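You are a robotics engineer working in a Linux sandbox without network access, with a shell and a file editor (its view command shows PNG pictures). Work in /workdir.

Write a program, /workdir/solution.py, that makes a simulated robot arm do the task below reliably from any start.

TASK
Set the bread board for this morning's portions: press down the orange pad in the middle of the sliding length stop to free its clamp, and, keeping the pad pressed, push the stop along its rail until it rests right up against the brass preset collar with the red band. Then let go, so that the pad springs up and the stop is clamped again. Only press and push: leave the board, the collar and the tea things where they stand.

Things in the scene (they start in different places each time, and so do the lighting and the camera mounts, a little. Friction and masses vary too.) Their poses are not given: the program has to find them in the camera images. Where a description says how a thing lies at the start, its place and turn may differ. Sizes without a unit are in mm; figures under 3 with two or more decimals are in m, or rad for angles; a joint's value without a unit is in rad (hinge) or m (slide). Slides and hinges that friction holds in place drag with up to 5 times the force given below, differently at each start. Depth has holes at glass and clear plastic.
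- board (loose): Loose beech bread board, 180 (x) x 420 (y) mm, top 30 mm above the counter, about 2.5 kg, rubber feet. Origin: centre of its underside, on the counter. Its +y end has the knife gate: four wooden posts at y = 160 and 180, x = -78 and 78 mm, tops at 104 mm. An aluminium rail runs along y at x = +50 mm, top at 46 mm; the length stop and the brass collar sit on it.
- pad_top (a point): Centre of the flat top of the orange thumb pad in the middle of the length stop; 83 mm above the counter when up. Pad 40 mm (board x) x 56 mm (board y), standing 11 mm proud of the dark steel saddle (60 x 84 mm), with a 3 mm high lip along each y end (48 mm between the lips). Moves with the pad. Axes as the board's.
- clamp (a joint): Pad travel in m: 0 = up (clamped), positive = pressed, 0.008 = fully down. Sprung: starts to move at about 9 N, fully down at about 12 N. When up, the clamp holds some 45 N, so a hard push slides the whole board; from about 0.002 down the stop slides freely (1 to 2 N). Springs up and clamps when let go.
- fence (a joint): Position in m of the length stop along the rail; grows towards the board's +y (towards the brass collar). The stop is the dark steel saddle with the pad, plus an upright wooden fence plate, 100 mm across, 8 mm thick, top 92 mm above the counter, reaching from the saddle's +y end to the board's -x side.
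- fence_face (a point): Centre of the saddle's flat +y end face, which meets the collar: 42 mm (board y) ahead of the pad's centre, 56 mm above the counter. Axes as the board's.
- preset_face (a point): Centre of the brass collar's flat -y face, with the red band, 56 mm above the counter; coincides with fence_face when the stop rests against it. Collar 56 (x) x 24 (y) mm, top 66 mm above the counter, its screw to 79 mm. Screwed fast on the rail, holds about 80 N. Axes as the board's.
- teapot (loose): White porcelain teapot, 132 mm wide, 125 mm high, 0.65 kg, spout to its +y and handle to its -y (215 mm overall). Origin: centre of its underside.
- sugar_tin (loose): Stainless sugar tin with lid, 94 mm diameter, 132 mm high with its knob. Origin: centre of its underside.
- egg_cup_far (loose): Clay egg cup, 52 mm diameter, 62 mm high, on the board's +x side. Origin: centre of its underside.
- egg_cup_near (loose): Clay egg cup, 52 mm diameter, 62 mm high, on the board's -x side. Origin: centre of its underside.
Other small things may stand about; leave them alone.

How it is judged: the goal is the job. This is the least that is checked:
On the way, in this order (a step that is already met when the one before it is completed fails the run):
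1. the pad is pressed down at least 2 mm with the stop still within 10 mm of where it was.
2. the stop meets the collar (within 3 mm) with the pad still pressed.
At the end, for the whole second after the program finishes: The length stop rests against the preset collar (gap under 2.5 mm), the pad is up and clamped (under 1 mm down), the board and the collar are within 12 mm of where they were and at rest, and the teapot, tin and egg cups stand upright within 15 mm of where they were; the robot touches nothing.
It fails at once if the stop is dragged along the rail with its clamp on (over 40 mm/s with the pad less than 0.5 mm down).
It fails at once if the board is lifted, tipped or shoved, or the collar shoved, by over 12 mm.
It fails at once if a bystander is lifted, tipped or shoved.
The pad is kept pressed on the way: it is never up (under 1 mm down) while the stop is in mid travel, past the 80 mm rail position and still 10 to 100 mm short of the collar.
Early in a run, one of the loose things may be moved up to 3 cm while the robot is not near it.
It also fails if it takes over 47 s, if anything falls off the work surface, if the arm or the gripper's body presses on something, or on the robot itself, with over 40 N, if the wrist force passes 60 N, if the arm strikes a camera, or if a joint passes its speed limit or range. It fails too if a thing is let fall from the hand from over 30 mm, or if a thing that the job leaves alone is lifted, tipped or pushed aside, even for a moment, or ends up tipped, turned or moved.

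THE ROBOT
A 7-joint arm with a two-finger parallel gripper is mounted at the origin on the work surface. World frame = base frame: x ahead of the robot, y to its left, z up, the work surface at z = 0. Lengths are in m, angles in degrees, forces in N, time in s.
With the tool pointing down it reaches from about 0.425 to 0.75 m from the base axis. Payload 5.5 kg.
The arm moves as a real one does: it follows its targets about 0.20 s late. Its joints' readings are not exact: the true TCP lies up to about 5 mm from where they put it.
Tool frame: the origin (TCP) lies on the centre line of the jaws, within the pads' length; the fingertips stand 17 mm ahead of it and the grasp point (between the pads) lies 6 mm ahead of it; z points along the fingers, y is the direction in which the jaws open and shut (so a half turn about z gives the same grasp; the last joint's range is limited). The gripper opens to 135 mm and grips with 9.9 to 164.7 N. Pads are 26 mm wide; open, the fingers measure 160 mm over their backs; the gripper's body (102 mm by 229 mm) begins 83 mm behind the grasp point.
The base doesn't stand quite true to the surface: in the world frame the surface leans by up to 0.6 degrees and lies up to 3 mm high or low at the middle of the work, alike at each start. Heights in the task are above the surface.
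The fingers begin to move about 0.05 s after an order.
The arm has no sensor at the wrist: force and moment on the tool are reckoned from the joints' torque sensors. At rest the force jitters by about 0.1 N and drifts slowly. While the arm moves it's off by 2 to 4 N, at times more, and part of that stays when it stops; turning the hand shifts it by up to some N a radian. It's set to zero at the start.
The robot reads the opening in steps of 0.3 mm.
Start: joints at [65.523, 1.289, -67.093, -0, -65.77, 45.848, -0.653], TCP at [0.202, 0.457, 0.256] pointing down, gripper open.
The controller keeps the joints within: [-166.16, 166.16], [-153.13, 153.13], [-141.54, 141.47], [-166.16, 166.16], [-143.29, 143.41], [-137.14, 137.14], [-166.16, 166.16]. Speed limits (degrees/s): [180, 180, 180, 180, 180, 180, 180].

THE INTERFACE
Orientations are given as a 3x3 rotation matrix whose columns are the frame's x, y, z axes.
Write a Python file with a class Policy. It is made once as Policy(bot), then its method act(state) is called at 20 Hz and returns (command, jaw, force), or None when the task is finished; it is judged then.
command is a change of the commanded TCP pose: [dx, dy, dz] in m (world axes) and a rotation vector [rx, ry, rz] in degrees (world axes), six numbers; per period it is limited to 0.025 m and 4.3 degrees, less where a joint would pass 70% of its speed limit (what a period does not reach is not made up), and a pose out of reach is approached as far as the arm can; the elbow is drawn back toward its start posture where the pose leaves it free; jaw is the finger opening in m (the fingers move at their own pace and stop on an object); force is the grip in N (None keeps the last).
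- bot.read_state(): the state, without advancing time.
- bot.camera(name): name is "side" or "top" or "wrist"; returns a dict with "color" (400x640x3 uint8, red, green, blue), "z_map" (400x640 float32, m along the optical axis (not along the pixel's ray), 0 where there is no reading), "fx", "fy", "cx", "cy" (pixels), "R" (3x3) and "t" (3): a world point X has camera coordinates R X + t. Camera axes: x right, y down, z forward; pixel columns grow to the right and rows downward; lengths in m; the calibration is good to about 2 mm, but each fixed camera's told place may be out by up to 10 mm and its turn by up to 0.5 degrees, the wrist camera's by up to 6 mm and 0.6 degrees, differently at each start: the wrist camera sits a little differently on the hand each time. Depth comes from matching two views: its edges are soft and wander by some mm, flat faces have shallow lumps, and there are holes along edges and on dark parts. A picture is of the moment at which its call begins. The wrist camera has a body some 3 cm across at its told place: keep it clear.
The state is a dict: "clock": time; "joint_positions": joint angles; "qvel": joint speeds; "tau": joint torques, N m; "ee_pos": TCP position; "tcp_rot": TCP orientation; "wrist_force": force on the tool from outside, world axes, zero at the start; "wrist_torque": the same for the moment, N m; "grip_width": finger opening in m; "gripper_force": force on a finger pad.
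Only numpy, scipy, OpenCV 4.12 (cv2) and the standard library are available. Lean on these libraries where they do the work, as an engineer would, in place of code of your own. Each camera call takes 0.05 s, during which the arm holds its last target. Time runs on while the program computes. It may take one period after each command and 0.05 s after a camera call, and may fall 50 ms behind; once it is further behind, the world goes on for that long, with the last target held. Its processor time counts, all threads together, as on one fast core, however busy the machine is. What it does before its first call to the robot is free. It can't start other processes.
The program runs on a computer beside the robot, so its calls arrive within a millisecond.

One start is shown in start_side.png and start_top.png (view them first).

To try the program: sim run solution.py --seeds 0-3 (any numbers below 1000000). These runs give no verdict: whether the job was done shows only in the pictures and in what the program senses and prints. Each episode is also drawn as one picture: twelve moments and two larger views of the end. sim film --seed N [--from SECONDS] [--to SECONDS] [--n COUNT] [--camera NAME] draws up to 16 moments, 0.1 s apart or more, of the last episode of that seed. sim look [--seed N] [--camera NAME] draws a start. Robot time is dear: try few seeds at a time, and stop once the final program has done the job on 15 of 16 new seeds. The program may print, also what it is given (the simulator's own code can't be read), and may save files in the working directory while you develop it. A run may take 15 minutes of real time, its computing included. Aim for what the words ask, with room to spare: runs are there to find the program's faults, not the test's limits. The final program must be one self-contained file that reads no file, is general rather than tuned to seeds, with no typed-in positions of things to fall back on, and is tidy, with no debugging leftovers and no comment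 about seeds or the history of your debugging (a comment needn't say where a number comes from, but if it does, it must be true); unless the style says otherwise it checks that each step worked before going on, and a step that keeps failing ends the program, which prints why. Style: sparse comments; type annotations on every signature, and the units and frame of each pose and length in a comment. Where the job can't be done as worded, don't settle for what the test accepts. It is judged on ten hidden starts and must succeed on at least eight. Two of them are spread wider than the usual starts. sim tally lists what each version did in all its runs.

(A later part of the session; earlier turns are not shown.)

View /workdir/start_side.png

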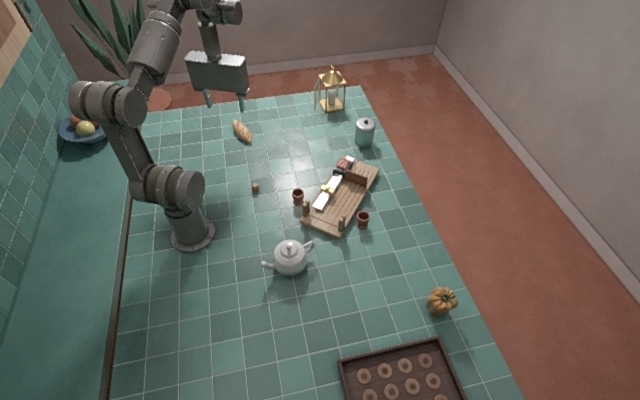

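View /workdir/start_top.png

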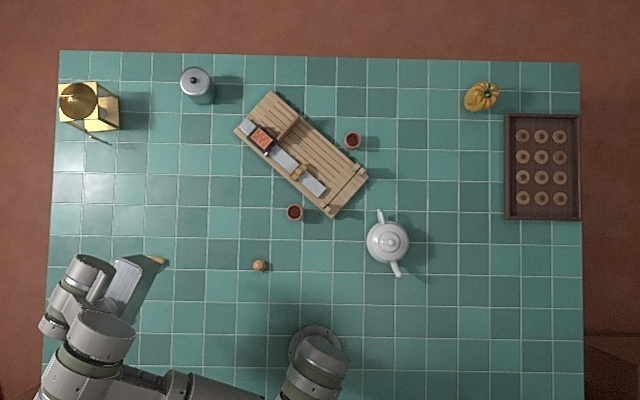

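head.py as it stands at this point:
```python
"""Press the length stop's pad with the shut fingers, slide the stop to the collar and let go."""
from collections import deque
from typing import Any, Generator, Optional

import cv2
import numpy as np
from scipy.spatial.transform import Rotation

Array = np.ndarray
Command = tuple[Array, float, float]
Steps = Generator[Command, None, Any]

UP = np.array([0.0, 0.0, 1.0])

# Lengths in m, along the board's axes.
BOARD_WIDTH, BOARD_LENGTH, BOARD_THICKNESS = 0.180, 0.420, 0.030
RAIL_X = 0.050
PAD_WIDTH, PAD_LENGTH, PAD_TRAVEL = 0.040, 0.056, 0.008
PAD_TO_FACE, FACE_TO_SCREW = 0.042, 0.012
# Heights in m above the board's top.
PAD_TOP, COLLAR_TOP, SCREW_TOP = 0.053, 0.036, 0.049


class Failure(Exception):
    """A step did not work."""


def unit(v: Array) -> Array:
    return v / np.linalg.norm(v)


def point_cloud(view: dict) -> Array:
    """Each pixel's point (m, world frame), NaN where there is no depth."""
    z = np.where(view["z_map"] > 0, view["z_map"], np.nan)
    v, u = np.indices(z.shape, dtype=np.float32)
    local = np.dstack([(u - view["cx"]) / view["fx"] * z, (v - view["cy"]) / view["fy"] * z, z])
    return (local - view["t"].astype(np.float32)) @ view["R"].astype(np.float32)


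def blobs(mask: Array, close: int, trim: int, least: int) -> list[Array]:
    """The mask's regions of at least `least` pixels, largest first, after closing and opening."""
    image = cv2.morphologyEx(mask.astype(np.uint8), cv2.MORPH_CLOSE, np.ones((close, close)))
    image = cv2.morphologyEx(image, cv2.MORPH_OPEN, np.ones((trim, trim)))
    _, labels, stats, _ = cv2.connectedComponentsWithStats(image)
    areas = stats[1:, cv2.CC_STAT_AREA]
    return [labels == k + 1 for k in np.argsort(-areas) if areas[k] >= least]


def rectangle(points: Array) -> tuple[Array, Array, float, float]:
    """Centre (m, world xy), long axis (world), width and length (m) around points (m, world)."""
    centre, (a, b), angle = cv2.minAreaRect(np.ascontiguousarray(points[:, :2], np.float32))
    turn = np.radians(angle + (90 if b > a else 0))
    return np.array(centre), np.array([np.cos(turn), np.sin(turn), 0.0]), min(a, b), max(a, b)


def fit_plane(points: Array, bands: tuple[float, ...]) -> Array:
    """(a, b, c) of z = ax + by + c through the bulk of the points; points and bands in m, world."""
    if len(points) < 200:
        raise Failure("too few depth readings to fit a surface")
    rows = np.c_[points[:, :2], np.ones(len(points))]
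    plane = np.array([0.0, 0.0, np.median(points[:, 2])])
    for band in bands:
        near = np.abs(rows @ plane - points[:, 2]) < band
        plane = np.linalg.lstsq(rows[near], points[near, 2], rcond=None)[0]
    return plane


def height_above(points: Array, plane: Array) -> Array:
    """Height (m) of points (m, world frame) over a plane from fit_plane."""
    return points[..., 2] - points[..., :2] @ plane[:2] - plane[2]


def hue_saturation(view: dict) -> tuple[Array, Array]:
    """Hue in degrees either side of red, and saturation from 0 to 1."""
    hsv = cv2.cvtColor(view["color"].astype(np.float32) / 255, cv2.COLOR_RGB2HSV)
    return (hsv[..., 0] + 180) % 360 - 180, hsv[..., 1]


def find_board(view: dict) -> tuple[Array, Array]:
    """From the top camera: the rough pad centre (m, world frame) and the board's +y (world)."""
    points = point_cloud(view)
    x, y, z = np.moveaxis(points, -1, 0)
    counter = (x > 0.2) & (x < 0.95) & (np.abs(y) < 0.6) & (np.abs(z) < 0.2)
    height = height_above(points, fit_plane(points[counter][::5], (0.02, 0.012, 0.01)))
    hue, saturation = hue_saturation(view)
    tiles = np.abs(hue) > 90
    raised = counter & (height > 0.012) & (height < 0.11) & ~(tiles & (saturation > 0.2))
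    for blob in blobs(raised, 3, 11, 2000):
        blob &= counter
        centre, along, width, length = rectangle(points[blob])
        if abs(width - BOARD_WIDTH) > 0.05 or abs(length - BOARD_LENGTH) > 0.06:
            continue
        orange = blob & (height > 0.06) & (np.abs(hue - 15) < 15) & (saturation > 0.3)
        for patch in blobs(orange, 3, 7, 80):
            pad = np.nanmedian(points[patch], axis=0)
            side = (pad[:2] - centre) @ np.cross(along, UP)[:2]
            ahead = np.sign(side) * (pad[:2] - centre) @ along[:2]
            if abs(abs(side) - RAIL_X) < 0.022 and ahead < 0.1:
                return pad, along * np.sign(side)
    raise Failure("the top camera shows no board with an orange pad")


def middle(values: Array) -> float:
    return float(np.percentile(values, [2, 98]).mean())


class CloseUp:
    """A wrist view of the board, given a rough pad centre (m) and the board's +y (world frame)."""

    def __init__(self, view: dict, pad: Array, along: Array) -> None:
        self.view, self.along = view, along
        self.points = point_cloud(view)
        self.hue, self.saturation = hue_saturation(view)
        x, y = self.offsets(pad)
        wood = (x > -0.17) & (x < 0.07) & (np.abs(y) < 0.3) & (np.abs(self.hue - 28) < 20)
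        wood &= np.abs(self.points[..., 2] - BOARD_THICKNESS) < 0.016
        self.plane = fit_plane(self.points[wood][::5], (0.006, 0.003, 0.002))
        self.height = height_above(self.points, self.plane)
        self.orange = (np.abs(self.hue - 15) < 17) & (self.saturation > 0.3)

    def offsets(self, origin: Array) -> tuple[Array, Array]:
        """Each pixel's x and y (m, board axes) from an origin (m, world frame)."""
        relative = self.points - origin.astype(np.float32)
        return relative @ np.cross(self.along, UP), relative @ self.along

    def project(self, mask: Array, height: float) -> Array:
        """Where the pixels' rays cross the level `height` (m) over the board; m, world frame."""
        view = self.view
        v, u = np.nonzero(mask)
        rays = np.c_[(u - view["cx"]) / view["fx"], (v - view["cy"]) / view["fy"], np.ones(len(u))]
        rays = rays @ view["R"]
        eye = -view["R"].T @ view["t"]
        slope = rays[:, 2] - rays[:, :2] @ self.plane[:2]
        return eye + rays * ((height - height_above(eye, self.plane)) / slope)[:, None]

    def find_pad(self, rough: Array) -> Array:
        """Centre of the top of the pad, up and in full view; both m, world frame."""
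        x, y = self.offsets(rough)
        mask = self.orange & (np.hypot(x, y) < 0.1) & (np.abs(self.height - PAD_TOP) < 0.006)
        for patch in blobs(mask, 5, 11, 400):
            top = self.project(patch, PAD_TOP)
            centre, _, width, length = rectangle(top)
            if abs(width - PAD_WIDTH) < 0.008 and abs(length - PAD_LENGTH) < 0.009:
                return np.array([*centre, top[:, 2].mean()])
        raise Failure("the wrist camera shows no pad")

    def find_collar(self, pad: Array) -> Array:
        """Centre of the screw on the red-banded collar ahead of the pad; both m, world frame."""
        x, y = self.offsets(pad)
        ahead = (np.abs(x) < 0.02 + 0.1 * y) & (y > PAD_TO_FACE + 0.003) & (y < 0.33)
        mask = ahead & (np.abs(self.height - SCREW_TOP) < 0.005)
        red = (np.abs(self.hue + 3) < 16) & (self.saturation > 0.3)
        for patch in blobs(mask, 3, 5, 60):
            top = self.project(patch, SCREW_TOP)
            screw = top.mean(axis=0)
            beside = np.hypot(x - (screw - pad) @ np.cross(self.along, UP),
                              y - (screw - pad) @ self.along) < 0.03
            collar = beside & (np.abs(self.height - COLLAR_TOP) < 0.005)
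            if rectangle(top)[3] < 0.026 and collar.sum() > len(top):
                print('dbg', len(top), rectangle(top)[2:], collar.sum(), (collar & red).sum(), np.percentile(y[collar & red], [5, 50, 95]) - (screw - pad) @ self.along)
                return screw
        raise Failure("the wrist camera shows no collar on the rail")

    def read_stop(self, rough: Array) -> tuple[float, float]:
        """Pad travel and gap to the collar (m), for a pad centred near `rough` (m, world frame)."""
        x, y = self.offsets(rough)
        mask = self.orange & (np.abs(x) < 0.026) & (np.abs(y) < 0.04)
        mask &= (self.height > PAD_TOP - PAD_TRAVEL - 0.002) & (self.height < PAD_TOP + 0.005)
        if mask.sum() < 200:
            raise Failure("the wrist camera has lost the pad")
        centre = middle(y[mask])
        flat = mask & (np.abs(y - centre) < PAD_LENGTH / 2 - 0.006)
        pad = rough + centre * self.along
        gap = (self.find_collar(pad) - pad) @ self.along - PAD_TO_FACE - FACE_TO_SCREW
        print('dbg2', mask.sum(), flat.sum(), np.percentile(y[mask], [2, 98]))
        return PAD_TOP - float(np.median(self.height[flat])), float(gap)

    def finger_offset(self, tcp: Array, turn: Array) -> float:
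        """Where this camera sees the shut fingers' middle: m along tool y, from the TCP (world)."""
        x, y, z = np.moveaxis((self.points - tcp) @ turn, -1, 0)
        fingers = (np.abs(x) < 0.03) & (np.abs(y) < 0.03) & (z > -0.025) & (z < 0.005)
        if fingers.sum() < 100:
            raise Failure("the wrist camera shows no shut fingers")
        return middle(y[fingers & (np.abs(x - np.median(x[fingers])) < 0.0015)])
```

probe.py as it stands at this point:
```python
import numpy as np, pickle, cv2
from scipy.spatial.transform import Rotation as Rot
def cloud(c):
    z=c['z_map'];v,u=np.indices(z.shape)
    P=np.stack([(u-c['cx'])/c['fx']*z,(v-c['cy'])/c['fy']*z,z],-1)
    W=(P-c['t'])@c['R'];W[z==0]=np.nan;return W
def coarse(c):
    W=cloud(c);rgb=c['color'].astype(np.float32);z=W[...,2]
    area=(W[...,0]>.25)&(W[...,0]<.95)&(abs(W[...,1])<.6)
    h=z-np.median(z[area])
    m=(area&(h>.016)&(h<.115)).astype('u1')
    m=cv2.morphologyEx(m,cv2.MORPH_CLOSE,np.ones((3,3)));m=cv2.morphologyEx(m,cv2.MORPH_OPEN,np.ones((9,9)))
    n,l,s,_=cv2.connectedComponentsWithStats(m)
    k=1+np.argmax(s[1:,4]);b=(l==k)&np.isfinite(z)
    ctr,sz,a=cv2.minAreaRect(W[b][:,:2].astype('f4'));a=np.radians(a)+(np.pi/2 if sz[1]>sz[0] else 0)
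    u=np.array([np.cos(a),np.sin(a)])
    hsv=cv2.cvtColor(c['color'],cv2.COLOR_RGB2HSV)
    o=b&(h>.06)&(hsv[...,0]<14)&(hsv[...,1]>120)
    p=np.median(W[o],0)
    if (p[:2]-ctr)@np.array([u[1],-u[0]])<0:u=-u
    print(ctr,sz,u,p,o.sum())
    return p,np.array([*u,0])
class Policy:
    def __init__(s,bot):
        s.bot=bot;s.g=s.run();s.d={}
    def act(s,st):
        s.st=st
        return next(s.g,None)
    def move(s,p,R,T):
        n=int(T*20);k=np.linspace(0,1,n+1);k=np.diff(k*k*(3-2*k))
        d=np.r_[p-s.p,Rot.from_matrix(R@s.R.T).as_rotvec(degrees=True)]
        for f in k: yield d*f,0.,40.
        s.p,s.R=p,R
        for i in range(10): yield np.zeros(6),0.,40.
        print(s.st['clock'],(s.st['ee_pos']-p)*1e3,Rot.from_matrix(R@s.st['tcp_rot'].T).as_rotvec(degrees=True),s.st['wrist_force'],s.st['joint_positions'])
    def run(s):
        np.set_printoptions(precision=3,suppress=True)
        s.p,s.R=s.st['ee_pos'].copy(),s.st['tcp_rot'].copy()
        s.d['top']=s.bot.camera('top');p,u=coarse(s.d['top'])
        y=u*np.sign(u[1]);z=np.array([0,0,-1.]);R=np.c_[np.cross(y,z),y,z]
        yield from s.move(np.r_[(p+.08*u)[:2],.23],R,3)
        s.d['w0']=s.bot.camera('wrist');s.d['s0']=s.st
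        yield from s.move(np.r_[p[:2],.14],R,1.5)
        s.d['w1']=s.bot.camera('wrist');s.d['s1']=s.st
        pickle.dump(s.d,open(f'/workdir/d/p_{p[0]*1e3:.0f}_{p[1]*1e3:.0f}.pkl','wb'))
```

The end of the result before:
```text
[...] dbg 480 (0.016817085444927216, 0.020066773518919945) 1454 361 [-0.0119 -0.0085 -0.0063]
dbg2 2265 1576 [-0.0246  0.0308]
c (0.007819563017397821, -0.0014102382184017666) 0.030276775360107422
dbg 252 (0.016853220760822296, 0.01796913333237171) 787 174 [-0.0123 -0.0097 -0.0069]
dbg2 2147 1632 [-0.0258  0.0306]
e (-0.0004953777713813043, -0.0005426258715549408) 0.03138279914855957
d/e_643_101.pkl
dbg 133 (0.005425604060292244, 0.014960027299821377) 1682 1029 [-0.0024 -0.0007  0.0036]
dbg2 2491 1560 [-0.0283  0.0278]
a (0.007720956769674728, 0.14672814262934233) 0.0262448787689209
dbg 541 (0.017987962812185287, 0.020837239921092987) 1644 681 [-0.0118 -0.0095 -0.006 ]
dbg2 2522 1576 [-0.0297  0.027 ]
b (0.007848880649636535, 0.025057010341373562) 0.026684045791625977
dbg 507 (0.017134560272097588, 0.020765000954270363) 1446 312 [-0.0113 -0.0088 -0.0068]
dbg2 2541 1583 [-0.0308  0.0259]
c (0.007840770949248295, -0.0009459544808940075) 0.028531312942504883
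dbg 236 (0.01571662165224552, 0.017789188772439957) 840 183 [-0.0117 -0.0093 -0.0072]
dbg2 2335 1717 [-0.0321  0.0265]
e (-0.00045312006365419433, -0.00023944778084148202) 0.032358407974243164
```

```bash
cd /workdir; python3 - <<'E'
s=open('head.py').read()
s=''.join(l for l in s.splitlines(True) if "print('dbg" not in l)
s=s.replace("np.abs(self.height - SCREW_TOP) < 0.005","np.abs(self.height - SCREW_TOP) < 0.004")
s=s.replace('''            beside = np.hypot(x - (screw - pad) @ np.cross(self.along, UP),
                              y - (screw - pad) @ self.along) < 0.03
            collar = beside & (np.abs(self.height - COLLAR_TOP) < 0.005)
            if rectangle(top)[3] < 0.026 and collar.sum() > len(top):
''','''            band = np.linalg.norm(self.points[red] - screw, axis=1) < 0.035
            if rectangle(top)[3] < 0.028 and band.sum() > 25:
''').replace('''        red = (np.abs(self.hue + 3) < 16) & (self.saturation > 0.3)
''','''        red = (np.abs(self.hue + 3) < 16) & (self.saturation > 0.3)
        red &= np.abs(self.height - COLLAR_TOP) < 0.005
''')
a=s.index('    def read_stop');b=s.index('    def finger_offset')
s=s[:a]+'''    def track_pad(self, rough: Array) -> tuple[Array, float]:
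        """Centre (m, world frame) and travel (m) of a partly hidden pad near `rough` (m, world)."""
        x, y = self.offsets(rough)
        mask = self.orange & (np.abs(x) < 0.026) & (np.abs(y) < 0.038)
        mask &= (self.height > PAD_TOP - PAD_TRAVEL - 0.002) & (self.height < PAD_TOP + 0.005)
        if mask.sum() < 200:
            raise Failure("the wrist camera has lost the pad")
        centre = middle(y[mask])
        between_lips = mask & (np.abs(y - centre) < PAD_LENGTH / 2 - 0.006)
        return rough + centre * self.along, PAD_TOP - float(np.median(self.height[between_lips]))

'''+s[b:]
s=s.replace('''UP = np.array([0.0, 0.0, 1.0])
''','''UP = np.array([0.0, 0.0, 1.0])
PERIOD = 0.05       # s
GRIP = 40.0         # N, holds the fingers shut
FINGERTIP = 0.017   # m ahead of the TCP
''').replace('''PAD_TOP, COLLAR_TOP, SCREW_TOP = 0.053, 0.036, 0.049
''','''PAD_TOP, COLLAR_TOP, SCREW_TOP = 0.053, 0.036, 0.049

PRESS_DEPTH = 0.0055  # m of pad travel: well released, yet clear of the stiff bottom
CLOSED_GAP = 0.0015   # m along the rail, as the wrist camera sees it
FORCE_LIMIT = 35.0    # N
RETRY_UNTIL = 32.0    # s
''')
s+='''

class Policy:
    def __init__(self, bot: Any) -> None:
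        self.bot = bot
        self.state = bot.read_state()
        # Poses in the world frame, lengths in m.
        self.target = self.tcp.copy()                # commanded TCP position
        self.turn = self.state["tcp_rot"].copy()     # commanded TCP orientation
        self.pad = np.zeros(3)                       # centre of the pad's top
        self.screw = np.zeros(3)                     # centre of the collar's screw
        self.along = np.zeros(3)                     # the board's +y
        self.seen_from = np.zeros(3)                 # TCP when the pad was last seen
        self.depth = 0.0                             # pad travel when last seen
        self.press_z = 0.0                           # TCP height that gives PRESS_DEPTH
        self.finger_shift = np.zeros(3)              # the wrist camera's error along the jaws
        self.tare = np.zeros(3)                      # N, the force reading out of contact
        self.touching = False
        self.steps = self.run()

    def act(self, state: dict) -> Optional[Command]:
        self.state = state
        return next(self.steps, None)

    @property
    def tcp(self) -> Array:
        """m, world frame."""
        return self.state["ee_pos"]

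    @property
    def force(self) -> Array:
        """N, world frame."""
        return self.state["wrist_force"] - self.tare

    @property
    def gap(self) -> float:
        """From saddle to collar, m along the rail, when the pad was last seen."""
        return float((self.screw - self.pad) @ self.along) - PAD_TO_FACE - FACE_TO_SCREW

    def step(self, shift: Array, spin: Optional[Array] = None) -> Command:
        """One period's command: shift in m and spin as a rotation vector in degrees, world axes."""
        self.target = self.target + shift
        return np.r_[shift, np.zeros(3) if spin is None else spin], 0.0, GRIP

    def move(self, position: Array, turn: Array) -> Steps:
        """Glide through free space to a TCP position (m) and orientation, world frame."""
        shift = position - self.target
        spin = Rotation.from_matrix(turn @ self.turn.T).as_rotvec(degrees=True)
        seconds = max(0.5 + np.linalg.norm(shift) / 0.25, np.linalg.norm(spin) / 40)
        phase = np.linspace(0, 1, int(seconds / PERIOD) + 1)
        for share in np.diff(phase ** 2 * (3 - 2 * phase)):
            yield self.step(shift * share, spin * share)
        self.turn = turn
        for _ in range(8):
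            yield self.step(np.zeros(3))

    def hand_turn(self) -> Array:
        """Tool pointing down, jaws along the rail, camera on the base's side; world frame."""
        x = np.cross(self.along, UP)
        x *= -np.sign(x @ self.pad)
        return np.column_stack([x, np.cross(-UP, x), -UP])

    def view_from(self, ahead: float, height: float) -> Generator[Command, None, CloseUp]:
        """Look from `ahead` of the pad (m, board +y) with the TCP at `height` (m, world z)."""
        turn = self.hand_turn()
        position = self.pad + ahead * self.along - 0.025 * turn[:, 0]
        yield from self.move(np.r_[position[:2], height], turn)
        return CloseUp(self.bot.camera("wrist"), self.pad, self.along)

    def find_roughly(self) -> Steps:
        for tries_left in (2, 1, 0):
            yield self.step(np.zeros(3))
            try:
                self.pad, self.along = find_board(self.bot.camera("top"))
                return
            except Failure:
                if not tries_left:
                    raise

    def survey(self) -> Steps:
        """Measure pad, collar and rail until two views agree, as the board may have been moved."""
        height, before, trouble = 0.22, None, "the board does not stay in place"
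        for _ in range(5):
            view = yield from self.view_from(0.07, height)
            try:
                self.pad = view.find_pad(self.pad)
                self.screw = view.find_collar(self.pad)
                offset = view.finger_offset(self.tcp, self.state["tcp_rot"])
            except Failure as failure:
                trouble = str(failure)
                continue
            self.along = unit((self.screw - self.pad) * [1, 1, 0])
            self.finger_shift = offset * self.turn[:, 1]
            if before is not None and np.linalg.norm(self.pad - before) < 0.005:
                return
            height, before = 0.17, self.pad
        raise Failure(trouble)

    def watch(self) -> None:
        """Update the pad's place and travel, and the gap, with the fingers on the pad."""
        rough = self.pad + self.along * ((self.tcp - self.seen_from) @ self.along)
        view = CloseUp(self.bot.camera("wrist"), rough, self.along)
        self.pad, self.depth = view.track_pad(rough)
        self.seen_from = self.tcp.copy()
        self.press_z = self.tcp[2] + self.depth - PRESS_DEPTH
        if self.gap < 0.06:
            self.screw = view.find_collar(self.pad)

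    def ride(self, speed: float) -> Command:
        """Advance at `speed` (m/s along the rail), holding the pad's depth and yielding sideways."""
        if np.linalg.norm(self.force) > FORCE_LIMIT:
            raise Failure(f"the force on the fingers passed {FORCE_LIMIT:.0f} N")
        across = np.cross(self.along, UP)
        side_force = self.force @ across
        sideways = 0.0004 * (side_force - np.clip(side_force, -2.0, 2.0))
        # Joint friction leaves the arm some mm off its target in contact, so servo on the reading.
        rise = 2.5 * (self.press_z - self.tcp[2]) + 0.0005 * max(self.force[2] - 15.0, 0.0)
        velocity = speed * self.along + sideways * across + np.clip(rise, -0.006, 0.012) * UP
        return self.step(velocity * PERIOD)

    def touch(self) -> Steps:
        """Lower the fingertips onto the middle of the pad."""
        contact = self.pad - self.finger_shift + FINGERTIP * UP
        yield from self.move(contact + 0.016 * UP, self.hand_turn())
        if np.linalg.norm((self.tcp - contact)[:2]) > 0.004:
            raise Failure("the pad is out of reach")
        self.touching = True
        readings = []
        while len(readings) < 10 or self.force[2] < 4.0:
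            if self.tcp[2] < contact[2] - 0.013 or len(readings) > 100:
                raise Failure("the fingers did not meet the pad")
            yield self.step(-0.008 * PERIOD * UP)
            readings.append(self.state["wrist_force"])
            self.tare = np.median(readings, axis=0)
        self.seen_from = self.tcp.copy()

    def press(self) -> Steps:
        for _ in range(8):
            self.watch()
            if self.depth > PRESS_DEPTH - 0.001:
                return
            for _ in range(10):
                yield self.ride(0.0)
        raise Failure("the pad does not go down")

    def slide(self) -> Steps:
        """Push until the collar is both seen and felt to have stopped the saddle."""
        drag: deque[float] = deque(maxlen=40)
        speed, misses, closed_looks = 0.0, 0, 0
        for tick in range(int(18.0 / PERIOD)):
            if tick % 10 == 9:
                try:
                    self.watch()
                    misses = 0
                    closed_looks = closed_looks + 1 if self.gap < CLOSED_GAP else 0
                except Failure:
                    misses += 1
                    if misses > 3:
                        raise
            remaining = self.gap - (self.tcp - self.seen_from) @ self.along
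            drag.append(-self.force @ self.along)
            pushed_back = np.mean(list(drag)[-2:]) - np.median(drag) > 5.0
            # Fingers that slip over the pad feel no rise, but then the gap stays shut in every look.
            if (pushed_back and remaining < CLOSED_GAP) or closed_looks > 3:
                return
            speed = min(speed + 0.025 * PERIOD, np.clip(remaining - 0.009, 0.004, 0.03))
            if self.depth < 0.003:
                speed = 0.0
            yield self.ride(speed)
        raise Failure("the stop did not reach the collar")

    def release(self) -> Steps:
        """Lean on the collar until the clamp is back on, then take the fingers clear."""
        start = self.tcp.copy()
        for _ in range(40):
            if self.tcp[2] - start[2] > PRESS_DEPTH - 0.002:
                break
            yield self.step(0.015 * PERIOD * UP)
        lead = (self.target - self.tcp) * [1, 1, 0]
        for _ in range(4):
            yield self.step(0.03 * PERIOD * UP - lead / 4)
        yield from self.move(np.r_[self.target[:2], start[2] + 0.05], self.turn)
        self.touching = False

    def inspect(self) -> Steps:
        """Measure the pad's travel and the gap with the hand clear."""
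        for tries_left in (2, 1, 0):
            view = yield from self.view_from(0.045, 0.16)
            try:
                self.pad, self.depth = view.track_pad(view.find_pad(self.pad))
                self.screw = view.find_collar(self.pad)
                return
            except Failure:
                if not tries_left:
                    raise

    def set_stop(self) -> Steps:
        yield from self.find_roughly()
        yield from self.survey()
        for _ in range(3):
            yield from self.touch()
            yield from self.press()
            yield from self.slide()
            yield from self.release()
            yield from self.inspect()
            if self.gap < CLOSED_GAP and self.depth < 0.001:
                print(f"done: gap {self.gap * 1e3:.1f} mm, pad {self.depth * 1e3:.1f} mm down")
                return
            if self.state["clock"] > RETRY_UNTIL:
                break
        raise Failure(f"gap {self.gap * 1e3:.1f} mm and pad {self.depth * 1e3:.1f} mm down at the end")

    def run(self) -> Steps:
        try:
            yield from self.set_stop()
        except Failure as failure:
            print(f"stopped: {failure}")
            if self.touching:
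                yield from self.release()
'''
open('solution.py','w').write(s)
E
cat > dbg_tail.py <<'E'

import pickle, os
VERB=VERBOSE
_P=Policy
class Policy(_P):
    def __init__(s,bot):
        np.set_printoptions(precision=1,suppress=True,linewidth=200)
        s.L=[];s.ph='';s.dep=[];s.slip=[];s.top0=bot.camera('top');super().__init__(bot)
    def B(s): return np.array([np.cross(s.along,UP),s.along,UP])
    def act(s,st):
        r=super().act(st)
        if s.touching:
            s.L.append(s.B()@s.force)
            if VERB and (s.ph=='release' and len(s.L)%2==0 or len(s.L)%5==0):print(s.ph,round(st['clock'],2),s.B()@(s.target-s.p0)*1e3,s.B()@(s.tcp-s.p0)*1e3,s.B()@s.force,'d %.1f gap %.1f'%(s.depth*1e3,s.gap*1e3))
        return r
    def watch(s):
        try: super().watch()
        except Failure as e: print('miss',e);raise
        if s.ph=='slide':s.dep.append(s.depth*1e3);s.slip.append((s.tcp+s.finger_shift-s.pad)@s.along*1e3)
    def touch(s):
        s.p0=s.pad.copy();s.s0=s.screw.copy();s.ph='touch';print('t %.1f pad'%s.state['clock'],s.pad*1e3,'yaw %.0f gap %.1f'%(np.degrees(np.arctan2(*s.along[1::-1])),s.gap*1e3));yield from super().touch()
    def press(s): s.ph='press';yield from super().press()
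    def slide(s):
        s.ph='slide';yield from super().slide();print('contact t %.1f'%s.state['clock'],s.B()@s.force,'gap %.1f'%(s.gap*1e3),'depth %.1f..%.1f'%(min(s.dep),max(s.dep)),'finger on pad %.1f -> %.1f'%(s.slip[0],s.slip[-1]))
    def release(s): s.ph='release';yield from super().release()
    def inspect(s):
        yield from super().inspect();L=np.array(s.L);print('F min',L.min(0),'max',L.max(0),'collar moved',s.B()@(s.screw-s.s0)*1e3)
        c=s.bot.camera('wrist');cv2.imwrite('/workdir/d/end_%.0f_%.0f.png'%tuple(s.p0[:2]*1e3),c['color'][110:270,200:440,::-1])
E
cat > mk.sh <<'E'
(cat solution.py; sed "s/VERBOSE/$1/" dbg_tail.py) > dbg.py
E
sh mk.sh 1; sim run dbg.py --seeds 0-1
```

```text
seed 0: ran (26.25 s)
  peaks (forces smoothed over 0.04 s; joint_speed as a share of its limit): {'wrist_N': 25.63, 'joint_speed': 0.2}
  printed:
    t 4.7 pad [643.  101.7  86.4] yaw -115 gap 157.6
    touch 6.15 [-0.   2.8 31. ] [-0.3  2.8 33.3] [-0.1 -0.4 -0.2] d 0.0 gap 157.6
    touch 6.4 [-0.   2.8 29. ] [-0.2  2.8 31.4] [-0.4  0.1  0.7] d 0.0 gap 157.6
    touch 6.65 [-0.   2.8 27. ] [-0.1  2.8 29.4] [ 0.6 -0.   0.7] d 0.0 gap 157.6
    touch 6.9 [-0.   2.8 25. ] [-0.   2.8 27.4] [ 1.4 -0.2  1.4] d 0.0 gap 157.6
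    touch 7.15 [-0.   2.8 23. ] [-0.4  2.6 25.5] [1.1 0.5 1.2] d 0.0 gap 157.6
    touch 7.4 [-0.   2.8 21. ] [-0.3  2.7 23.5] [-1.   1.   0.1] d 0.0 gap 157.6
    touch 7.65 [-0.   2.8 19. ] [-0.1  2.8 21.4] [-1.3 -0.8 -0.2] d 0.0 gap 157.6
    touch 7.9 [-0.   2.8 17. ] [-0.2  2.7 19.4] [-0.8 -0.6  0.6] d 0.0 gap 157.6
    touch 8.15 [-0.   2.8 15. ] [-0.3  2.7 17.5] [-0.1 -0.1  0.7] d 0.0 gap 157.6
    touch 8.4 [-0.   2.8 13. ] [-0.1  2.8 15.4] [1.4 1.4 1.3] d 0.0 gap 157.6
    touch 8.65 [-0.   2.8 11. ] [-0.1  2.8 13.6] [1.4 1.7 2.8] d 0.0 gap 157.6
    press 8.95 [0.  2.8 9.3] [-0.1  2.8 11.6] [3.1 2.3 7.1] d 1.4 gap 157.1
    press 9.2 [0.2 2.8 7.9] [-0.1  2.8 10.5] [ 3.1  3.  10.1] d 1.4 gap 157.1
    press 9.5 [0.3 2.8 7. ] [-0.1  2.8  9.1] [2.4 1.9 9. ] d 4.0 gap 157.3
    press 9.75 [0.3 2.8 6.8] [-0.1  2.8  8.5] [2.3 3.6 9.7] d 4.0 gap 157.3
    slide 10.05 [0.3 3.2 6.7] [-0.1  2.8  8.2] [ 2.7  3.8 10.9] d 5.4 gap 157.5
    slide 10.3 [0.4 5.1 6.8] [-0.1  2.8  7.6] [ 1.   2.8 11. ] d 5.4 gap 157.5
    slide 10.6 [0.4 8.5 7.8] [0.  2.9 6. ] [ 0.2 -0.6 11.3] d 6.5 gap 157.5
    slide 10.85 [ 0.4 13.5 10.2] [0.  2.9 5.7] [ 0.7 -2.5 20.9] d 6.5 gap 157.5
    slide 11.15 [ 0.4 20.1 11.5] [0.1 7.1 6.5] [ 0.8 -3.4  9.1] d 7.7 gap 157.0
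    slide 11.4 [ 0.4 27.6 12. ] [ 0.1 13.3  7.6] [ 0.6 -4.5  9.7] d 7.7 gap 157.0
    slide 11.7 [ 0.4 35.1 12.2] [ 0.2 21.4  8.2] [-0.1 -4.7  9.6] d 5.8 gap 144.4
    slide 11.95 [ 0.4 42.6 12.1] [ 0.2 28.3  8.2] [-0.8 -5.4  9.4] d 5.8 gap 144.4
    slide 12.25 [ 0.4 50.1 12.1] [ 0.3 36.6  8.2] [ 3.  -5.2 10.2] d 5.5 gap 129.1
    slide 12.5 [ 0.4 57.6 12.1] [ 0.3 43.5  8.2] [-0.6 -5.8 10.1] d 5.5 gap 129.1
    slide 12.8 [ 0.5 65.1 12.1] [ 0.4 51.7  8.2] [ 0.8 -6.6  9. ] d 5.5 gap 114.0
    slide 13.05 [ 0.5 72.6 12.1] [ 0.5 58.6  8.2] [ 1.  -4.7  9.9] d 5.5 gap 114.0
    slide 13.35 [ 0.5 80.1 12.2] [ 0.5 66.9  8.2] [ 3.9 -3.5 10.4] d 5.6 gap 98.5
    slide 13.6 [ 0.7 87.6 12.2] [ 0.6 73.8  8.2] [ 1.4 -3.8 10.2] d 5.6 gap 98.5
    slide 13.9 [ 0.8 95.1 12.2] [ 0.7 82.   8.3] [ 5.  -5.7 10.5] d 5.5 gap 83.4
    slide 14.15 [  0.9 102.6  12.1] [ 0.7 88.9  8.3] [ 3.  -5.   9.3] d 5.5 gap 83.4
    slide 14.45 [  1.  110.1  12.1] [ 0.8 97.   8.3] [ 2.3 -3.6  9.6] d 5.4 gap 68.5
    slide 14.7 [  1.1 117.6  12. ] [  0.9 104.    8.2] [ 3.2 -4.7  8.5] d 5.4 gap 68.5
    slide 15.0 [  1.2 125.1  12. ] [  0.9 112.2   8.2] [ 4.  -4.5  9.1] d 5.5 gap 52.6
    slide 15.25 [  1.3 132.6  12. ] [  1.  119.1   8.2] [ 2.5 -4.2  9.8] d 5.5 gap 52.6
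    slide 15.55 [  1.4 139.2  12. ] [  1.1 127.2   8.2] [ 3.  -2.8  8.5] d 5.5 gap 37.6
    slide 15.8 [  1.4 144.2  12. ] [  1.1 133.1   8.2] [ 3.7 -5.   8.3] d 5.5 gap 37.6
    slide 16.1 [  1.7 147.6  12. ] [  1.2 138.4   8.2] [ 3.5 -5.1  9.5] d 5.5 gap 24.1
    slide 16.35 [  1.8 150.1  12. ] [  1.2 141.5   8.3] [ 4.8 -2.6 11.2] d 5.5 gap 24.1
    slide 16.65 [  1.9 152.   11.9] [  1.3 144.2   8.3] [ 3.1 -5.6  8.8] d 5.4 gap 17.2
    slide 16.9 [  2.  153.4  11.9] [  1.3 145.8   8.2] [ 1.  -4.3  9.3] d 5.4 gap 17.2
    slide 17.2 [  2.  154.4  11.9] [  1.3 147.3   8.2] [ 2.2 -4.2  9.7] d 5.5 gap 12.9
    slide 17.45 [  2.  155.4  11.9] [  1.3 148.3   8.2] [ 1.8 -1.7  9.1] d 5.5 gap 12.9
    slide 17.75 [  2.1 156.4  11.9] [  1.3 149.4   8.2] [ 3.9 -2.9  7.8] d 5.4 gap 10.6
    slide 18.0 [  2.2 157.4  11.8] [  1.3 150.3   8.2] [ 2.4 -4.1  9.5] d 5.4 gap 10.6
    slide 18.3 [  2.2 158.4  11.8] [  1.4 151.4   8.2] [ 0.9 -3.9  9. ] d 5.5 gap 8.7
    slide 18.55 [  2.2 159.4  11.8] [  1.4 152.3   8.2] [ 1.2 -3.7 10.7] d 5.5 gap 8.7
    slide 18.85 [  2.2 160.4  11.9] [  1.4 153.4   8.2] [ 1.8 -3.6  9.1] d 5.6 gap 7.4
    slide 19.1 [  2.2 161.4  11.9] [  1.4 154.3   8.2] [ 0.3 -4.   9.5] d 5.6 gap 7.4
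    slide 19.4 [  2.2 162.4  11.9] [  1.4 155.4   8.2] [ 2.2 -3.5  8.3] d 5.5 gap 5.1
    slide 19.65 [  2.2 163.4  11.8] [  1.4 156.3   8.2] [ 1.8 -6.1 10.6] d 5.5 gap 5.1
    slide 19.95 [  2.2 164.4  11.8] [  1.4 157.4   8.2] [ 2.3 -4.7 10.5] d 5.5 gap 3.3
    slide 20.2 [  2.3 165.4  11.8] [  1.4 158.4   8.2] [ 2.2 -5.7 10.3] d 5.5 gap 3.3
    slide 20.5 [  2.3 166.4  11.8] [  1.4 159.4   8.2] [ 0.4 -4.4  9.2] d 5.4 gap 1.1
    slide 20.75 [  2.3 167.4  11.8] [  1.4 160.4   8.2] [ 1.  -5.  10.2] d 5.4 gap 1.1
    slide 21.05 [  2.3 168.4  11.8] [  1.4 161.3   8.1] [ 3.  -6.9  9.7] d 5.5 gap -0.7
    slide 21.3 [  2.4 169.4  11.8] [  1.4 161.4   8.2] [ 3.3 -8.3 10.1] d 5.5 gap -0.7
    slide 21.6 [  2.4 170.4  11.7] [  1.4 161.9   8.3] [ 1.9 -9.7  9. ] d 5.4 gap -1.1
    contact t 21.8 [  1.5 -10.8   9.2] gap -1.1 depth 5.4..7.7 finger on pad -0.1 -> 0.3
    release 21.8 [  2.4 171.   12.4] [  1.2 162.6   8.3] [  1.5 -10.8   9.2] d 5.4 gap -1.1
    release 21.85 [  2.4 171.   13.2] [  1.2 162.7   8.3] [  1.3 -10.5   9.5] d 5.4 gap -1.1
    release 21.9 [  2.4 171.   13.9] [  1.2 162.9   8.4] [ 1.3 -9.7  9.8] d 5.4 gap -1.1
    release 22.0 [  2.4 171.   15.4] [  1.2 163.1   8.6] [ 1.7 -9.6  9.7] d 5.4 gap -1.1
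    release 22.1 [  2.4 171.   16.9] [  1.2 163.3   8.9] [ 0.9 -9.1  9.8] d 5.4 gap -1.1
    release 22.2 [  2.4 171.   18.4] [  1.2 163.3   9.2] [-0.4 -9.2  8.8] d 5.4 gap -1.1
    release 22.3 [  2.4 171.   19.9] [  1.3 163.4   9.5] [-1.5 -9.6  9.1] d 5.4 gap -1.1
    release 22.35 [  2.4 171.   20.7] [  1.3 163.5   9.7] [-1.8 -9.   9.1] d 5.4 gap -1.1
    release 22.4 [  2.4 171.   21.4] [  1.2 163.5  10.1] [ 0.7 -9.2  9. ] d 5.4 gap -1.1
    release 22.5 [  2.4 171.   22.9] [  1.2 163.5  11.1] [ 1.6 -7.6  7.1] d 5.4 gap -1.1
    release 22.6 [  2.1 169.2  25.2] [  1.2 163.7  12.3] [-0.1 -4.2  4.3] d 5.4 gap -1.1
    release 22.7 [  1.5 165.5  28.2] [  1.7 164.2  13.9] [-2.8 -0.7 -1.5] d 5.4 gap -1.1
    release 22.8 [  1.2 163.7  30.2] [  3.5 165.   18.1] [ 1.1 -2.1 -0.5] d 5.4 gap -1.1
    release 22.85 [  1.2 163.7  31.8] [  3.  164.8  20.8] [ 1.1  0.8 -0.1] d 5.4 gap -1.1
    release 22.9 [  1.2 163.7  34.1] [  2.1 164.5  23.5] [-0.2 -0.2  0.3] d 5.4 gap -1.1
    release 23.0 [  1.2 163.7  40.4] [  1.1 164.1  27.8] [-0.5  2.8  1.7] d 5.4 gap -1.1
    release 23.1 [  1.2 163.7  47.5] [  0.9 164.   32.8] [-0.   0.7 -0.2] d 5.4 gap -1.1
    release 23.2 [  1.2 163.7  53.8] [  0.8 163.7  38.9] [3.2 0.2 0.2] d 5.4 gap -1.1
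    release 23.3 [  1.2 163.7  57.7] [  1.  163.   45.5] [-0.4 -1.2  0.2] d 5.4 gap -1.1
    release 23.35 [  1.2 163.7  58.3] [  1.  163.1  48.6] [ 0.4  0.2 -0.4] d 5.4 gap -1.1
    release 23.4 [  1.2 163.7  58.3] [  0.9 163.4  51.5] [-0.3  0.4 -0.6] d 5.4 gap -1.1
    release 23.5 [  1.2 163.7  58.3] [  0.9 163.4  55.6] [ 0.7  0.5 -0.1] d 5.4 gap -1.1
    release 23.6 [  1.2 163.7  58.3] [  1.1 163.2  57.5] [-1.7  1.9 -1.5] d 5.4 gap -1.1
    release 23.7 [  1.2 163.7  58.3] [  1.2 163.2  58.2] [0.3 2.6 0.2] d 5.4 gap -1.1
    F min [ -7.  -11.   -2.9] max [ 5.5  4.2 29.2] collar moved [ 1.2  0.8 -1.5]
    done: gap 0.5 mm, pad -0.5 mm down
seed 1: ran (24.15 s)
  peaks (forces smoothed over 0.04 s; joint_speed as a share of its limit): {'wrist_N': 19.26, 'joint_speed': 0.21}
  printed:
    t 4.3 pad [531.3 110.1  86.3] yaw -88 gap 134.2
    touch 5.8 [ 0.  -2.3 31. ] [ 0.1 -2.6 33.2] [-0.4  0.8 -0. ] d 0.0 gap 134.2
    touch 6.05 [ 0.  -2.3 29. ] [ 0.6 -2.6 31.6] [-0.5 -0.   0.1] d 0.0 gap 134.2
    touch 6.3 [ 0.  -2.3 27. ] [ 1.1 -2.5 29.8] [ 1.1 -1.4 -0.9] d 0.0 gap 134.2
    touch 6.55 [ 0.  -2.3 25. ] [-0.  -2.7 28.3] [-2.4 -0.7 -0.5] d 0.0 gap 134.2
    touch 6.8 [ 0.  -2.3 23. ] [-0.4 -2.8 26.7] [-2.1 -0.1  0. ] d 0.0 gap 134.2
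    touch 7.05 [ 0.  -2.3 21. ] [-0.6 -2.8 25. ] [-3.1  0.8 -0.6] d 0.0 gap 134.2
    touch 7.3 [ 0.  -2.3 19. ] [-0.3 -2.3 22. ] [ 0.3  0.6 -0.5] d 0.0 gap 134.2
    touch 7.55 [ 0.  -2.3 17. ] [-0.3 -2.1 19.6] [0.8 0.  0.1] d 0.0 gap 134.2
    touch 7.8 [ 0.  -2.3 15. ] [-0.2 -2.1 17.5] [-1.7  0.3  1.3] d 0.0 gap 134.2
    touch 8.05 [ 0.  -2.3 13. ] [-0.2 -2.1 15.5] [-0.7  1.   1.1] d 0.0 gap 134.2
    press 8.3 [ 0.  -2.3 11.1] [-0.2 -2.1 13.7] [0.8 0.6 4.6] d 1.0 gap 132.1
    press 8.6 [ 0.  -2.3  9.6] [-0.2 -2.1 12. ] [ 2.3 -0.5  7.9] d 1.0 gap 132.1
    press 8.85 [ 0.1 -2.3  8.3] [-0.2 -2.1 10.8] [ 2.8 -0.8 10.4] d 3.9 gap 132.5
    press 9.15 [ 0.2 -2.3  7.8] [-0.2 -2.1  9.6] [ 2.   0.8 10.2] d 3.9 gap 132.5
    slide 9.4 [ 0.2 -2.2  7.7] [-0.2 -2.1  9.2] [ 2.5 -0.6  9.9] d 5.4 gap 132.5
    slide 9.7 [ 0.2 -1.   7.7] [-0.2 -2.1  9. ] [ 1.7 -0.8 10.7] d 5.4 gap 132.5
    slide 10.0 [0.2 1.9 7.9] [-0.2 -2.1  8.6] [ 2.1 -0.4  9.7] d 5.8 gap 132.6
    slide 10.25 [0.2 6.2 8.3] [-0.2 -1.4  8.2] [ 0.6 -2.7  9.2] d 5.8 gap 132.6
    slide 10.55 [ 0.2 12.2  9.1] [-0.2  3.6  7.4] [ 1.6 -4.3  9.2] d 6.7 gap 129.0
    slide 10.8 [ 0.2 19.5 10.3] [-0.3  8.8  6.8] [ 2.6 -2.8 10.6] d 6.7 gap 129.0
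    slide 11.1 [ 0.7 27.  11.8] [-0.4 17.1  6.6] [ 7.9 -4.2  8.3] d 7.9 gap 116.4
    slide 11.35 [ 1.2 34.5 12.7] [-0.3 23.4  7.8] [ 5.4 -3.8  8.7] d 7.9 gap 116.4
    slide 11.65 [ 1.5 42.  13. ] [-0.2 32.1  8.9] [ 4.4 -2.3  8.7] d 5.8 gap 100.9
    slide 11.9 [ 1.7 49.5 12.8] [-0.2 38.5  9.3] [ 2.3 -2.8  8.8] d 5.8 gap 100.9
    slide 12.2 [ 1.7 57.  12.6] [-0.1 47.2  9.4] [ 0.9 -3.7  8.8] d 5.0 gap 85.8
    slide 12.45 [ 1.7 64.5 12.3] [-0.1 53.6  9.2] [ 2.2 -3.7 10.3] d 5.0 gap 85.8
    slide 12.75 [ 1.8 72.  12.3] [-0.1 62.3  8.9] [ 3.6 -3.5  9.8] d 5.4 gap 71.0
    slide 13.0 [ 1.8 79.5 12.3] [-0.  68.7  8.8] [ 1.3 -1.1  9.9] d 5.4 gap 71.0
    slide 13.3 [ 1.8 87.  12.3] [-0.  77.4  8.8] [ 1.3 -4.4  9.7] d 5.5 gap 55.1
    slide 13.55 [ 1.8 94.5 12.3] [ 0.  83.8  8.8] [ 0.4 -4.7  8.7] d 5.5 gap 55.1
    slide 13.85 [  1.8 101.9  12.3] [ 0.  92.4  8.8] [ 1.9 -5.   8.4] d 5.4 gap 40.2
    slide 14.1 [  1.8 108.1  12.3] [ 0.1 98.6  8.9] [ 1.2 -3.7  9.1] d 5.4 gap 40.2
    slide 14.4 [  1.8 112.7  12.2] [  0.2 105.4   8.9] [ 0.1 -3.2  8.9] d 5.4 gap 26.5
    slide 14.65 [  1.8 116.   12.1] [  0.2 109.2   8.9] [-0.5 -4.5  9.5] d 5.4 gap 26.5
    slide 14.95 [  1.8 118.4  12.1] [  0.2 112.9   8.9] [-1.8 -4.5  9.5] d 5.4 gap 18.5
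    slide 15.2 [  1.7 120.2  12. ] [  0.3 114.9   8.9] [-4.3 -2.4  9. ] d 5.4 gap 18.5
    slide 15.5 [  1.7 121.6  11.9] [  0.3 117.    8.9] [-3.6 -2.2  8.8] d 5.3 gap 14.0
    slide 15.75 [  1.6 122.6  11.7] [  0.3 118.    8.9] [-2.3 -3.5  8.5] d 5.3 gap 14.0
    slide 16.05 [  1.6 123.6  11.6] [  0.3 119.2   8.9] [-2.  -3.1  9.2] d 5.3 gap 11.3
    slide 16.3 [  1.5 124.6  11.4] [  0.3 120.1   8.9] [-3.6 -3.5  9.4] d 5.3 gap 11.3
    slide 16.6 [  1.4 125.6  11.3] [  0.3 121.2   8.9] [-2.  -3.5  9.8] d 5.2 gap 9.4
    slide 16.85 [  1.4 126.6  11.1] [  0.3 122.1   8.9] [-2.6 -3.9 10.1] d 5.2 gap 9.4
    slide 17.15 [  1.3 127.6  10.9] [  0.4 123.2   8.9] [-3.9 -4.1 10.2] d 5.2 gap 7.3
    slide 17.4 [  1.  128.6  10.8] [  0.4 124.    8.9] [-5.8 -3.5  9.3] d 5.2 gap 7.3
    slide 17.7 [  0.8 129.6  10.6] [  0.3 125.2   8.9] [-3.5 -4.4  8.4] d 5.3 gap 5.5
    slide 17.95 [  0.5 130.6  10.5] [  0.4 126.    8.9] [-4.3 -4.9  9.6] d 5.3 gap 5.5
    slide 18.25 [  0.3 131.6  10.3] [  0.3 127.1   8.9] [-3.7 -2.4 10.2] d 5.2 gap 3.5
    slide 18.5 [  0.2 132.6  10.1] [  0.4 128.    8.9] [-2.9 -2.7 10. ] d 5.2 gap 3.5
    slide 18.8 [  0.1 133.6  10. ] [  0.4 129.1   8.9] [-4.1 -2.3  8.5] d 5.2 gap 0.9
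    slide 19.05 [ -0.  134.6   9.8] [  0.3 130.    8.9] [-1.6 -1.2  9.8] d 5.2 gap 0.9
    slide 19.35 [ -0.2 135.6  10. ] [  0.4 131.1   8.1] [-6.1 -2.3  9.3] d 5.9 gap -0.6
    slide 19.6 [ -0.4 136.6  10.4] [  0.4 131.9   7.9] [-5.3 -1.8  9.5] d 5.9 gap -0.6
    contact t 19.9 [-3.8 -8.5  8.7] gap -1.3 depth 5.0..7.9 finger on pad -1.4 -> -1.4
    release 19.9 [ -0.5 137.4  11.6] [  0.4 132.5   7.5] [-3.8 -8.5  8.7] d 6.5 gap -1.3
    release 19.95 [ -0.5 137.4  12.3] [  0.3 132.5   7.7] [-0.9 -9.4  9.5] d 6.5 gap -1.3
    release 20.05 [ -0.5 137.4  13.8] [  0.2 132.7   7.9] [ 3.5 -8.3  8.7] d 6.5 gap -1.3
    release 20.15 [ -0.5 137.4  15.3] [ -0.2 133.    8.4] [ 6.9 -6.7  8.4] d 6.5 gap -1.3
    release 20.25 [ -0.5 137.4  16.8] [ -0.8 133.4   9.2] [ 8.6 -4.5  7.8] d 6.5 gap -1.3
    release 20.35 [ -0.5 137.4  18.3] [ -0.8 133.5  10.3] [ 8.6 -7.   6.9] d 6.5 gap -1.3
    release 20.4 [ -0.5 137.4  19.1] [ -1.  133.5  10.9] [ 7.2 -5.6  6.8] d 6.5 gap -1.3
    release 20.45 [ -0.7 136.4  20.6] [ -1.2 133.6  11.5] [ 6.1 -2.9  5.6] d 6.5 gap -1.3
    release 20.55 [ -1.1 134.6  23.6] [ -2.  133.9  12.8] [3.6 0.3 4.6] d 6.5 gap -1.3
    release 20.65 [ -1.2 133.6  25.7] [ -2.9 133.9  15.1] [-1.   2.2  0.4] d 6.5 gap -1.3
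    release 20.75 [ -1.2 133.6  30.2] [ -2.5 133.9  18.8] [1.2 1.  0. ] d 6.5 gap -1.3
    release 20.85 [ -1.2 133.6  37.3] [ -1.8 133.8  22.3] [ 0.   0.7 -2.9] d 6.5 gap -1.3
    release 20.9 [ -1.2 133.6  41.3] [ -1.6 133.8  24.3] [-0.6  0.8 -2.4] d 6.5 gap -1.3
    release 20.95 [ -1.2 133.6  45.3] [ -1.4 133.8  26.6] [-0.7 -0.5 -0.8] d 6.5 gap -1.3
    release 21.05 [ -1.2 133.6  52.5] [ -1.2 133.8  33.2] [-0.2  1.7 -1.4] d 6.5 gap -1.3
    release 21.15 [ -1.2 133.6  56.9] [ -1.5 133.8  41.5] [-1.8  0.8 -2.6] d 6.5 gap -1.3
    release 21.25 [ -1.2 133.6  57.5] [ -1.6 133.8  48.9] [ 1.  -0.5 -1.9] d 6.5 gap -1.3
    release 21.35 [ -1.2 133.6  57.5] [ -1.7 133.8  54. ] [ 0.5  1.  -0.6] d 6.5 gap -1.3
    release 21.4 [ -1.2 133.6  57.5] [ -1.6 133.8  55.4] [-0.   0.7  0.3] d 6.5 gap -1.3
    release 21.45 [ -1.2 133.6  57.5] [ -1.6 133.8  56.4] [ 0.  -0.2 -0.2] d 6.5 gap -1.3
    release 21.55 [ -1.2 133.6  57.5] [ -1.4 133.8  57.3] [-1.1 -0.8  0.2] d 6.5 gap -1.3
    F min [-6.5 -9.4 -2.9] max [ 9.8  2.2 14.8] collar moved [ 0.6  0.6 -0.3]
    done: gap -0.2 mm, pad -0.4 mm down
seed 0 drawn, picture: /workdir/pics/film_13_0.png
seed 1 drawn, picture: /workdir/pics/film_13_1.png
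2 run
```

```bash
cd /workdir; python3 - <<'E'
s=open('solution.py').read()
s=s.replace("speed + 0.025 * PERIOD","speed + 0.01 * PERIOD")
s=s.replace("rise = 2.5 * (self.press_z - self.tcp[2]) + 0.0005 * max(self.force[2] - 15.0, 0.0)","rise = 3.0 * (self.press_z - self.tcp[2]) - 0.5 * self.climb\n        rise += 0.0005 * max(self.force[2] - 15.0, 0.0)")
s=s.replace("""        self.touching = False
        self.steps""","""        self.climb = 0.0                             # m/s, the TCP's upward speed
        self.touching = False
        self.steps""")
s=s.replace("""        self.state = state
        return""","""        self.climb = (state["ee_pos"][2] - self.tcp[2]) / PERIOD
        self.state = state
        return""")
open('solution.py','w').write(s)
E
sh mk.sh 0; rm d/end*; sim run dbg.py --seeds 2-7
```

```text
seed 2: ran (33.7 s)
  peaks (forces smoothed over 0.04 s; joint_speed as a share of its limit): {'wrist_N': 14.52, 'joint_speed': 0.22}
  printed:
    t 4.4 pad [493.8 -37.3  82.1] yaw 74 gap 151.5
    contact t 20.4 [  0.2 -10.8   7.5] gap 1.8 depth 5.4..6.9 finger on pad 0.4 -> 0.4
    F min [ -5.3 -10.8  -2.8] max [ 4.8  2.4 12. ] collar moved [ 0.5  0.8 -0.5]
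    t 23.1 pad [536.5 105.2  82.3] yaw 74 gap 3.6
    contact t 29.6 [-6.1 -7.5 10.9] gap 1.0 depth 5.2..7.3 finger on pad 0.4 -> -1.3
    F min [ -8.  -10.8  -2.8] max [ 4.8  2.4 12. ] collar moved [ 0.4 -0.   0. ]
    stopped: gap 3.2 mm and pad -0.7 mm down at the end
seed 3: ran (38.95 s)
  peaks (forces smoothed over 0.04 s; joint_speed as a share of its limit): {'wrist_N': 14.3, 'joint_speed': 0.21}
  printed:
    t 5.1 pad [ 644.3 -146.    84.5] yaw 87 gap 147.8
    contact t 24.4 [ 1.3 -8.   9.5] gap 1.5 depth 5.1..7.0 finger on pad -0.7 -> 11.0
    F min [-6.2 -9.2 -2.4] max [10.   2.1 11.7] collar moved [0.6 0.2 0.6]
    t 27.4 pad [653.1  -1.2  84.9] yaw 87 gap 2.9
    contact t 34.3 [-2.3 -5.2  9.7] gap 1.6 depth 5.1..7.0 finger on pad -0.7 -> -2.2
    F min [-7.4 -9.2 -2.4] max [10.   2.1 11.7] collar moved [-0.4 -0.1 -0. ]
    stopped: gap 3.0 mm and pad -1.1 mm down at the end
seed 4: ran (33.95 s)
  peaks (forces smoothed over 0.04 s; joint_speed as a share of its limit): {'wrist_N': 13.48, 'joint_speed': 0.22}
  printed:
    t 4.8 pad [ 581.5 -105.9   79.1] yaw 72 gap 115.4
    contact t 20.8 [-1.  -8.7  9.2] gap 1.1 depth 5.4..6.7 finger on pad -0.3 -> 5.2
    F min [ -6.5 -10.1  -2.5] max [ 3.   5.7 11.5] collar moved [1.2 1.4 0.3]
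    t 23.6 pad [618.2   1.2  79.2] yaw 72 gap 3.7
    contact t 29.8 [-5.6 -5.1  8.4] gap 1.0 depth 5.4..6.8 finger on pad -0.3 -> -1.5
    F min [ -8.4 -10.1  -2.5] max [ 3.   5.7 12.4] collar moved [-0.6  0.1 -0. ]
    stopped: gap 3.7 mm and pad -0.5 mm down at the end
seed 5: ran (34.8 s)
  peaks (forces smoothed over 0.04 s; joint_speed as a share of its limit): {'wrist_N': 13.97, 'joint_speed': 0.22}
  printed:
    t 5.2 pad [ 607.9 -193.9   80.3] yaw 71 gap 143.3
    contact t 21.1 [  1.7 -10.6  11.3] gap 1.5 depth 5.3..6.8 finger on pad 0.6 -> 1.0
    F min [ -9.1 -10.6  -1.4] max [ 9.4  1.8 12.7] collar moved [ 0.4  1.1 -0.1]
    t 23.9 pad [655.4 -60.2  80.5] yaw 71 gap 2.5
    contact t 30.1 [-4.7 -7.2 10.5] gap 0.9 depth 5.3..6.8 finger on pad 0.6 -> -1.1
    F min [ -9.1 -10.6  -1.9] max [ 9.4  1.8 12.7] collar moved [ 0.1 -0.2  0. ]
    stopped: gap 2.3 mm and pad -0.6 mm down at the end
seed 6: ran (35.75 s)
  peaks (forces smoothed over 0.04 s; joint_speed as a share of its limit): {'wrist_N': 14.08, 'joint_speed': 0.22}
  printed:
    t 5.2 pad [ 606.9 -186.1   88.6] yaw 55 gap 121.5
    contact t 21.2 [ 0.1 -7.8  8.7] gap 0.5 depth 5.2..7.4 finger on pad -0.4 -> -0.3
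    F min [ -5.7 -10.   -2.8] max [ 4.1  2.  12.5] collar moved [1.1 2.1 0.4]
    t 24.1 pad [676.2 -87.   88.4] yaw 55 gap 2.7
    contact t 31.6 [-6.  -9.   9.5] gap 0.2 depth 5.2..7.4 finger on pad -0.4 -> -1.5
    F min [-10.5 -10.4  -2.8] max [ 5.4  2.  12.5] collar moved [ 0.2 -0.1  0. ]
    stopped: gap 2.7 mm and pad -0.4 mm down at the end
seed 7: ran (36.5 s)
  peaks (forces smoothed over 0.04 s; joint_speed as a share of its limit): {'wrist_N': 14.04, 'joint_speed': 0.23}
  printed:
    t 4.3 pad [435.3 -57.5  86.3] yaw 69 gap 179.5
    contact t 22.8 [ 1.5 -7.4  8.2] gap 1.2 depth 5.1..6.7 finger on pad 0.3 -> 4.9
    F min [ -4.2 -10.4  -3.8] max [ 6.4  1.5 10.7] collar moved [ 1.4  1.6 -0.1]
    t 25.6 pad [502.1 108.   86.4] yaw 69 gap 2.7
    contact t 32.1 [ 0.7 -6.3 11.6] gap 0.5 depth 5.1..6.7 finger on pad 0.3 -> -1.2
    F min [ -5.6 -10.4  -3.8] max [ 6.4  2.1 11.9] collar moved [ 0.1  0.  -0. ]
    stopped: gap 2.6 mm and pad -0.6 mm down at the end
seed 2 drawn, picture: /workdir/pics/film_19_2.png
seed 3 drawn, picture: /workdir/pics/film_19_3.png
seed 4 drawn, picture: /workdir/pics/film_19_4.png
seed 5 drawn, picture: /workdir/pics/film_19_5.png
seed 6 drawn, picture: /workdir/pics/film_19_6.png
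seed 7 drawn, picture: /workdir/pics/film_19_7.png
6 run
```

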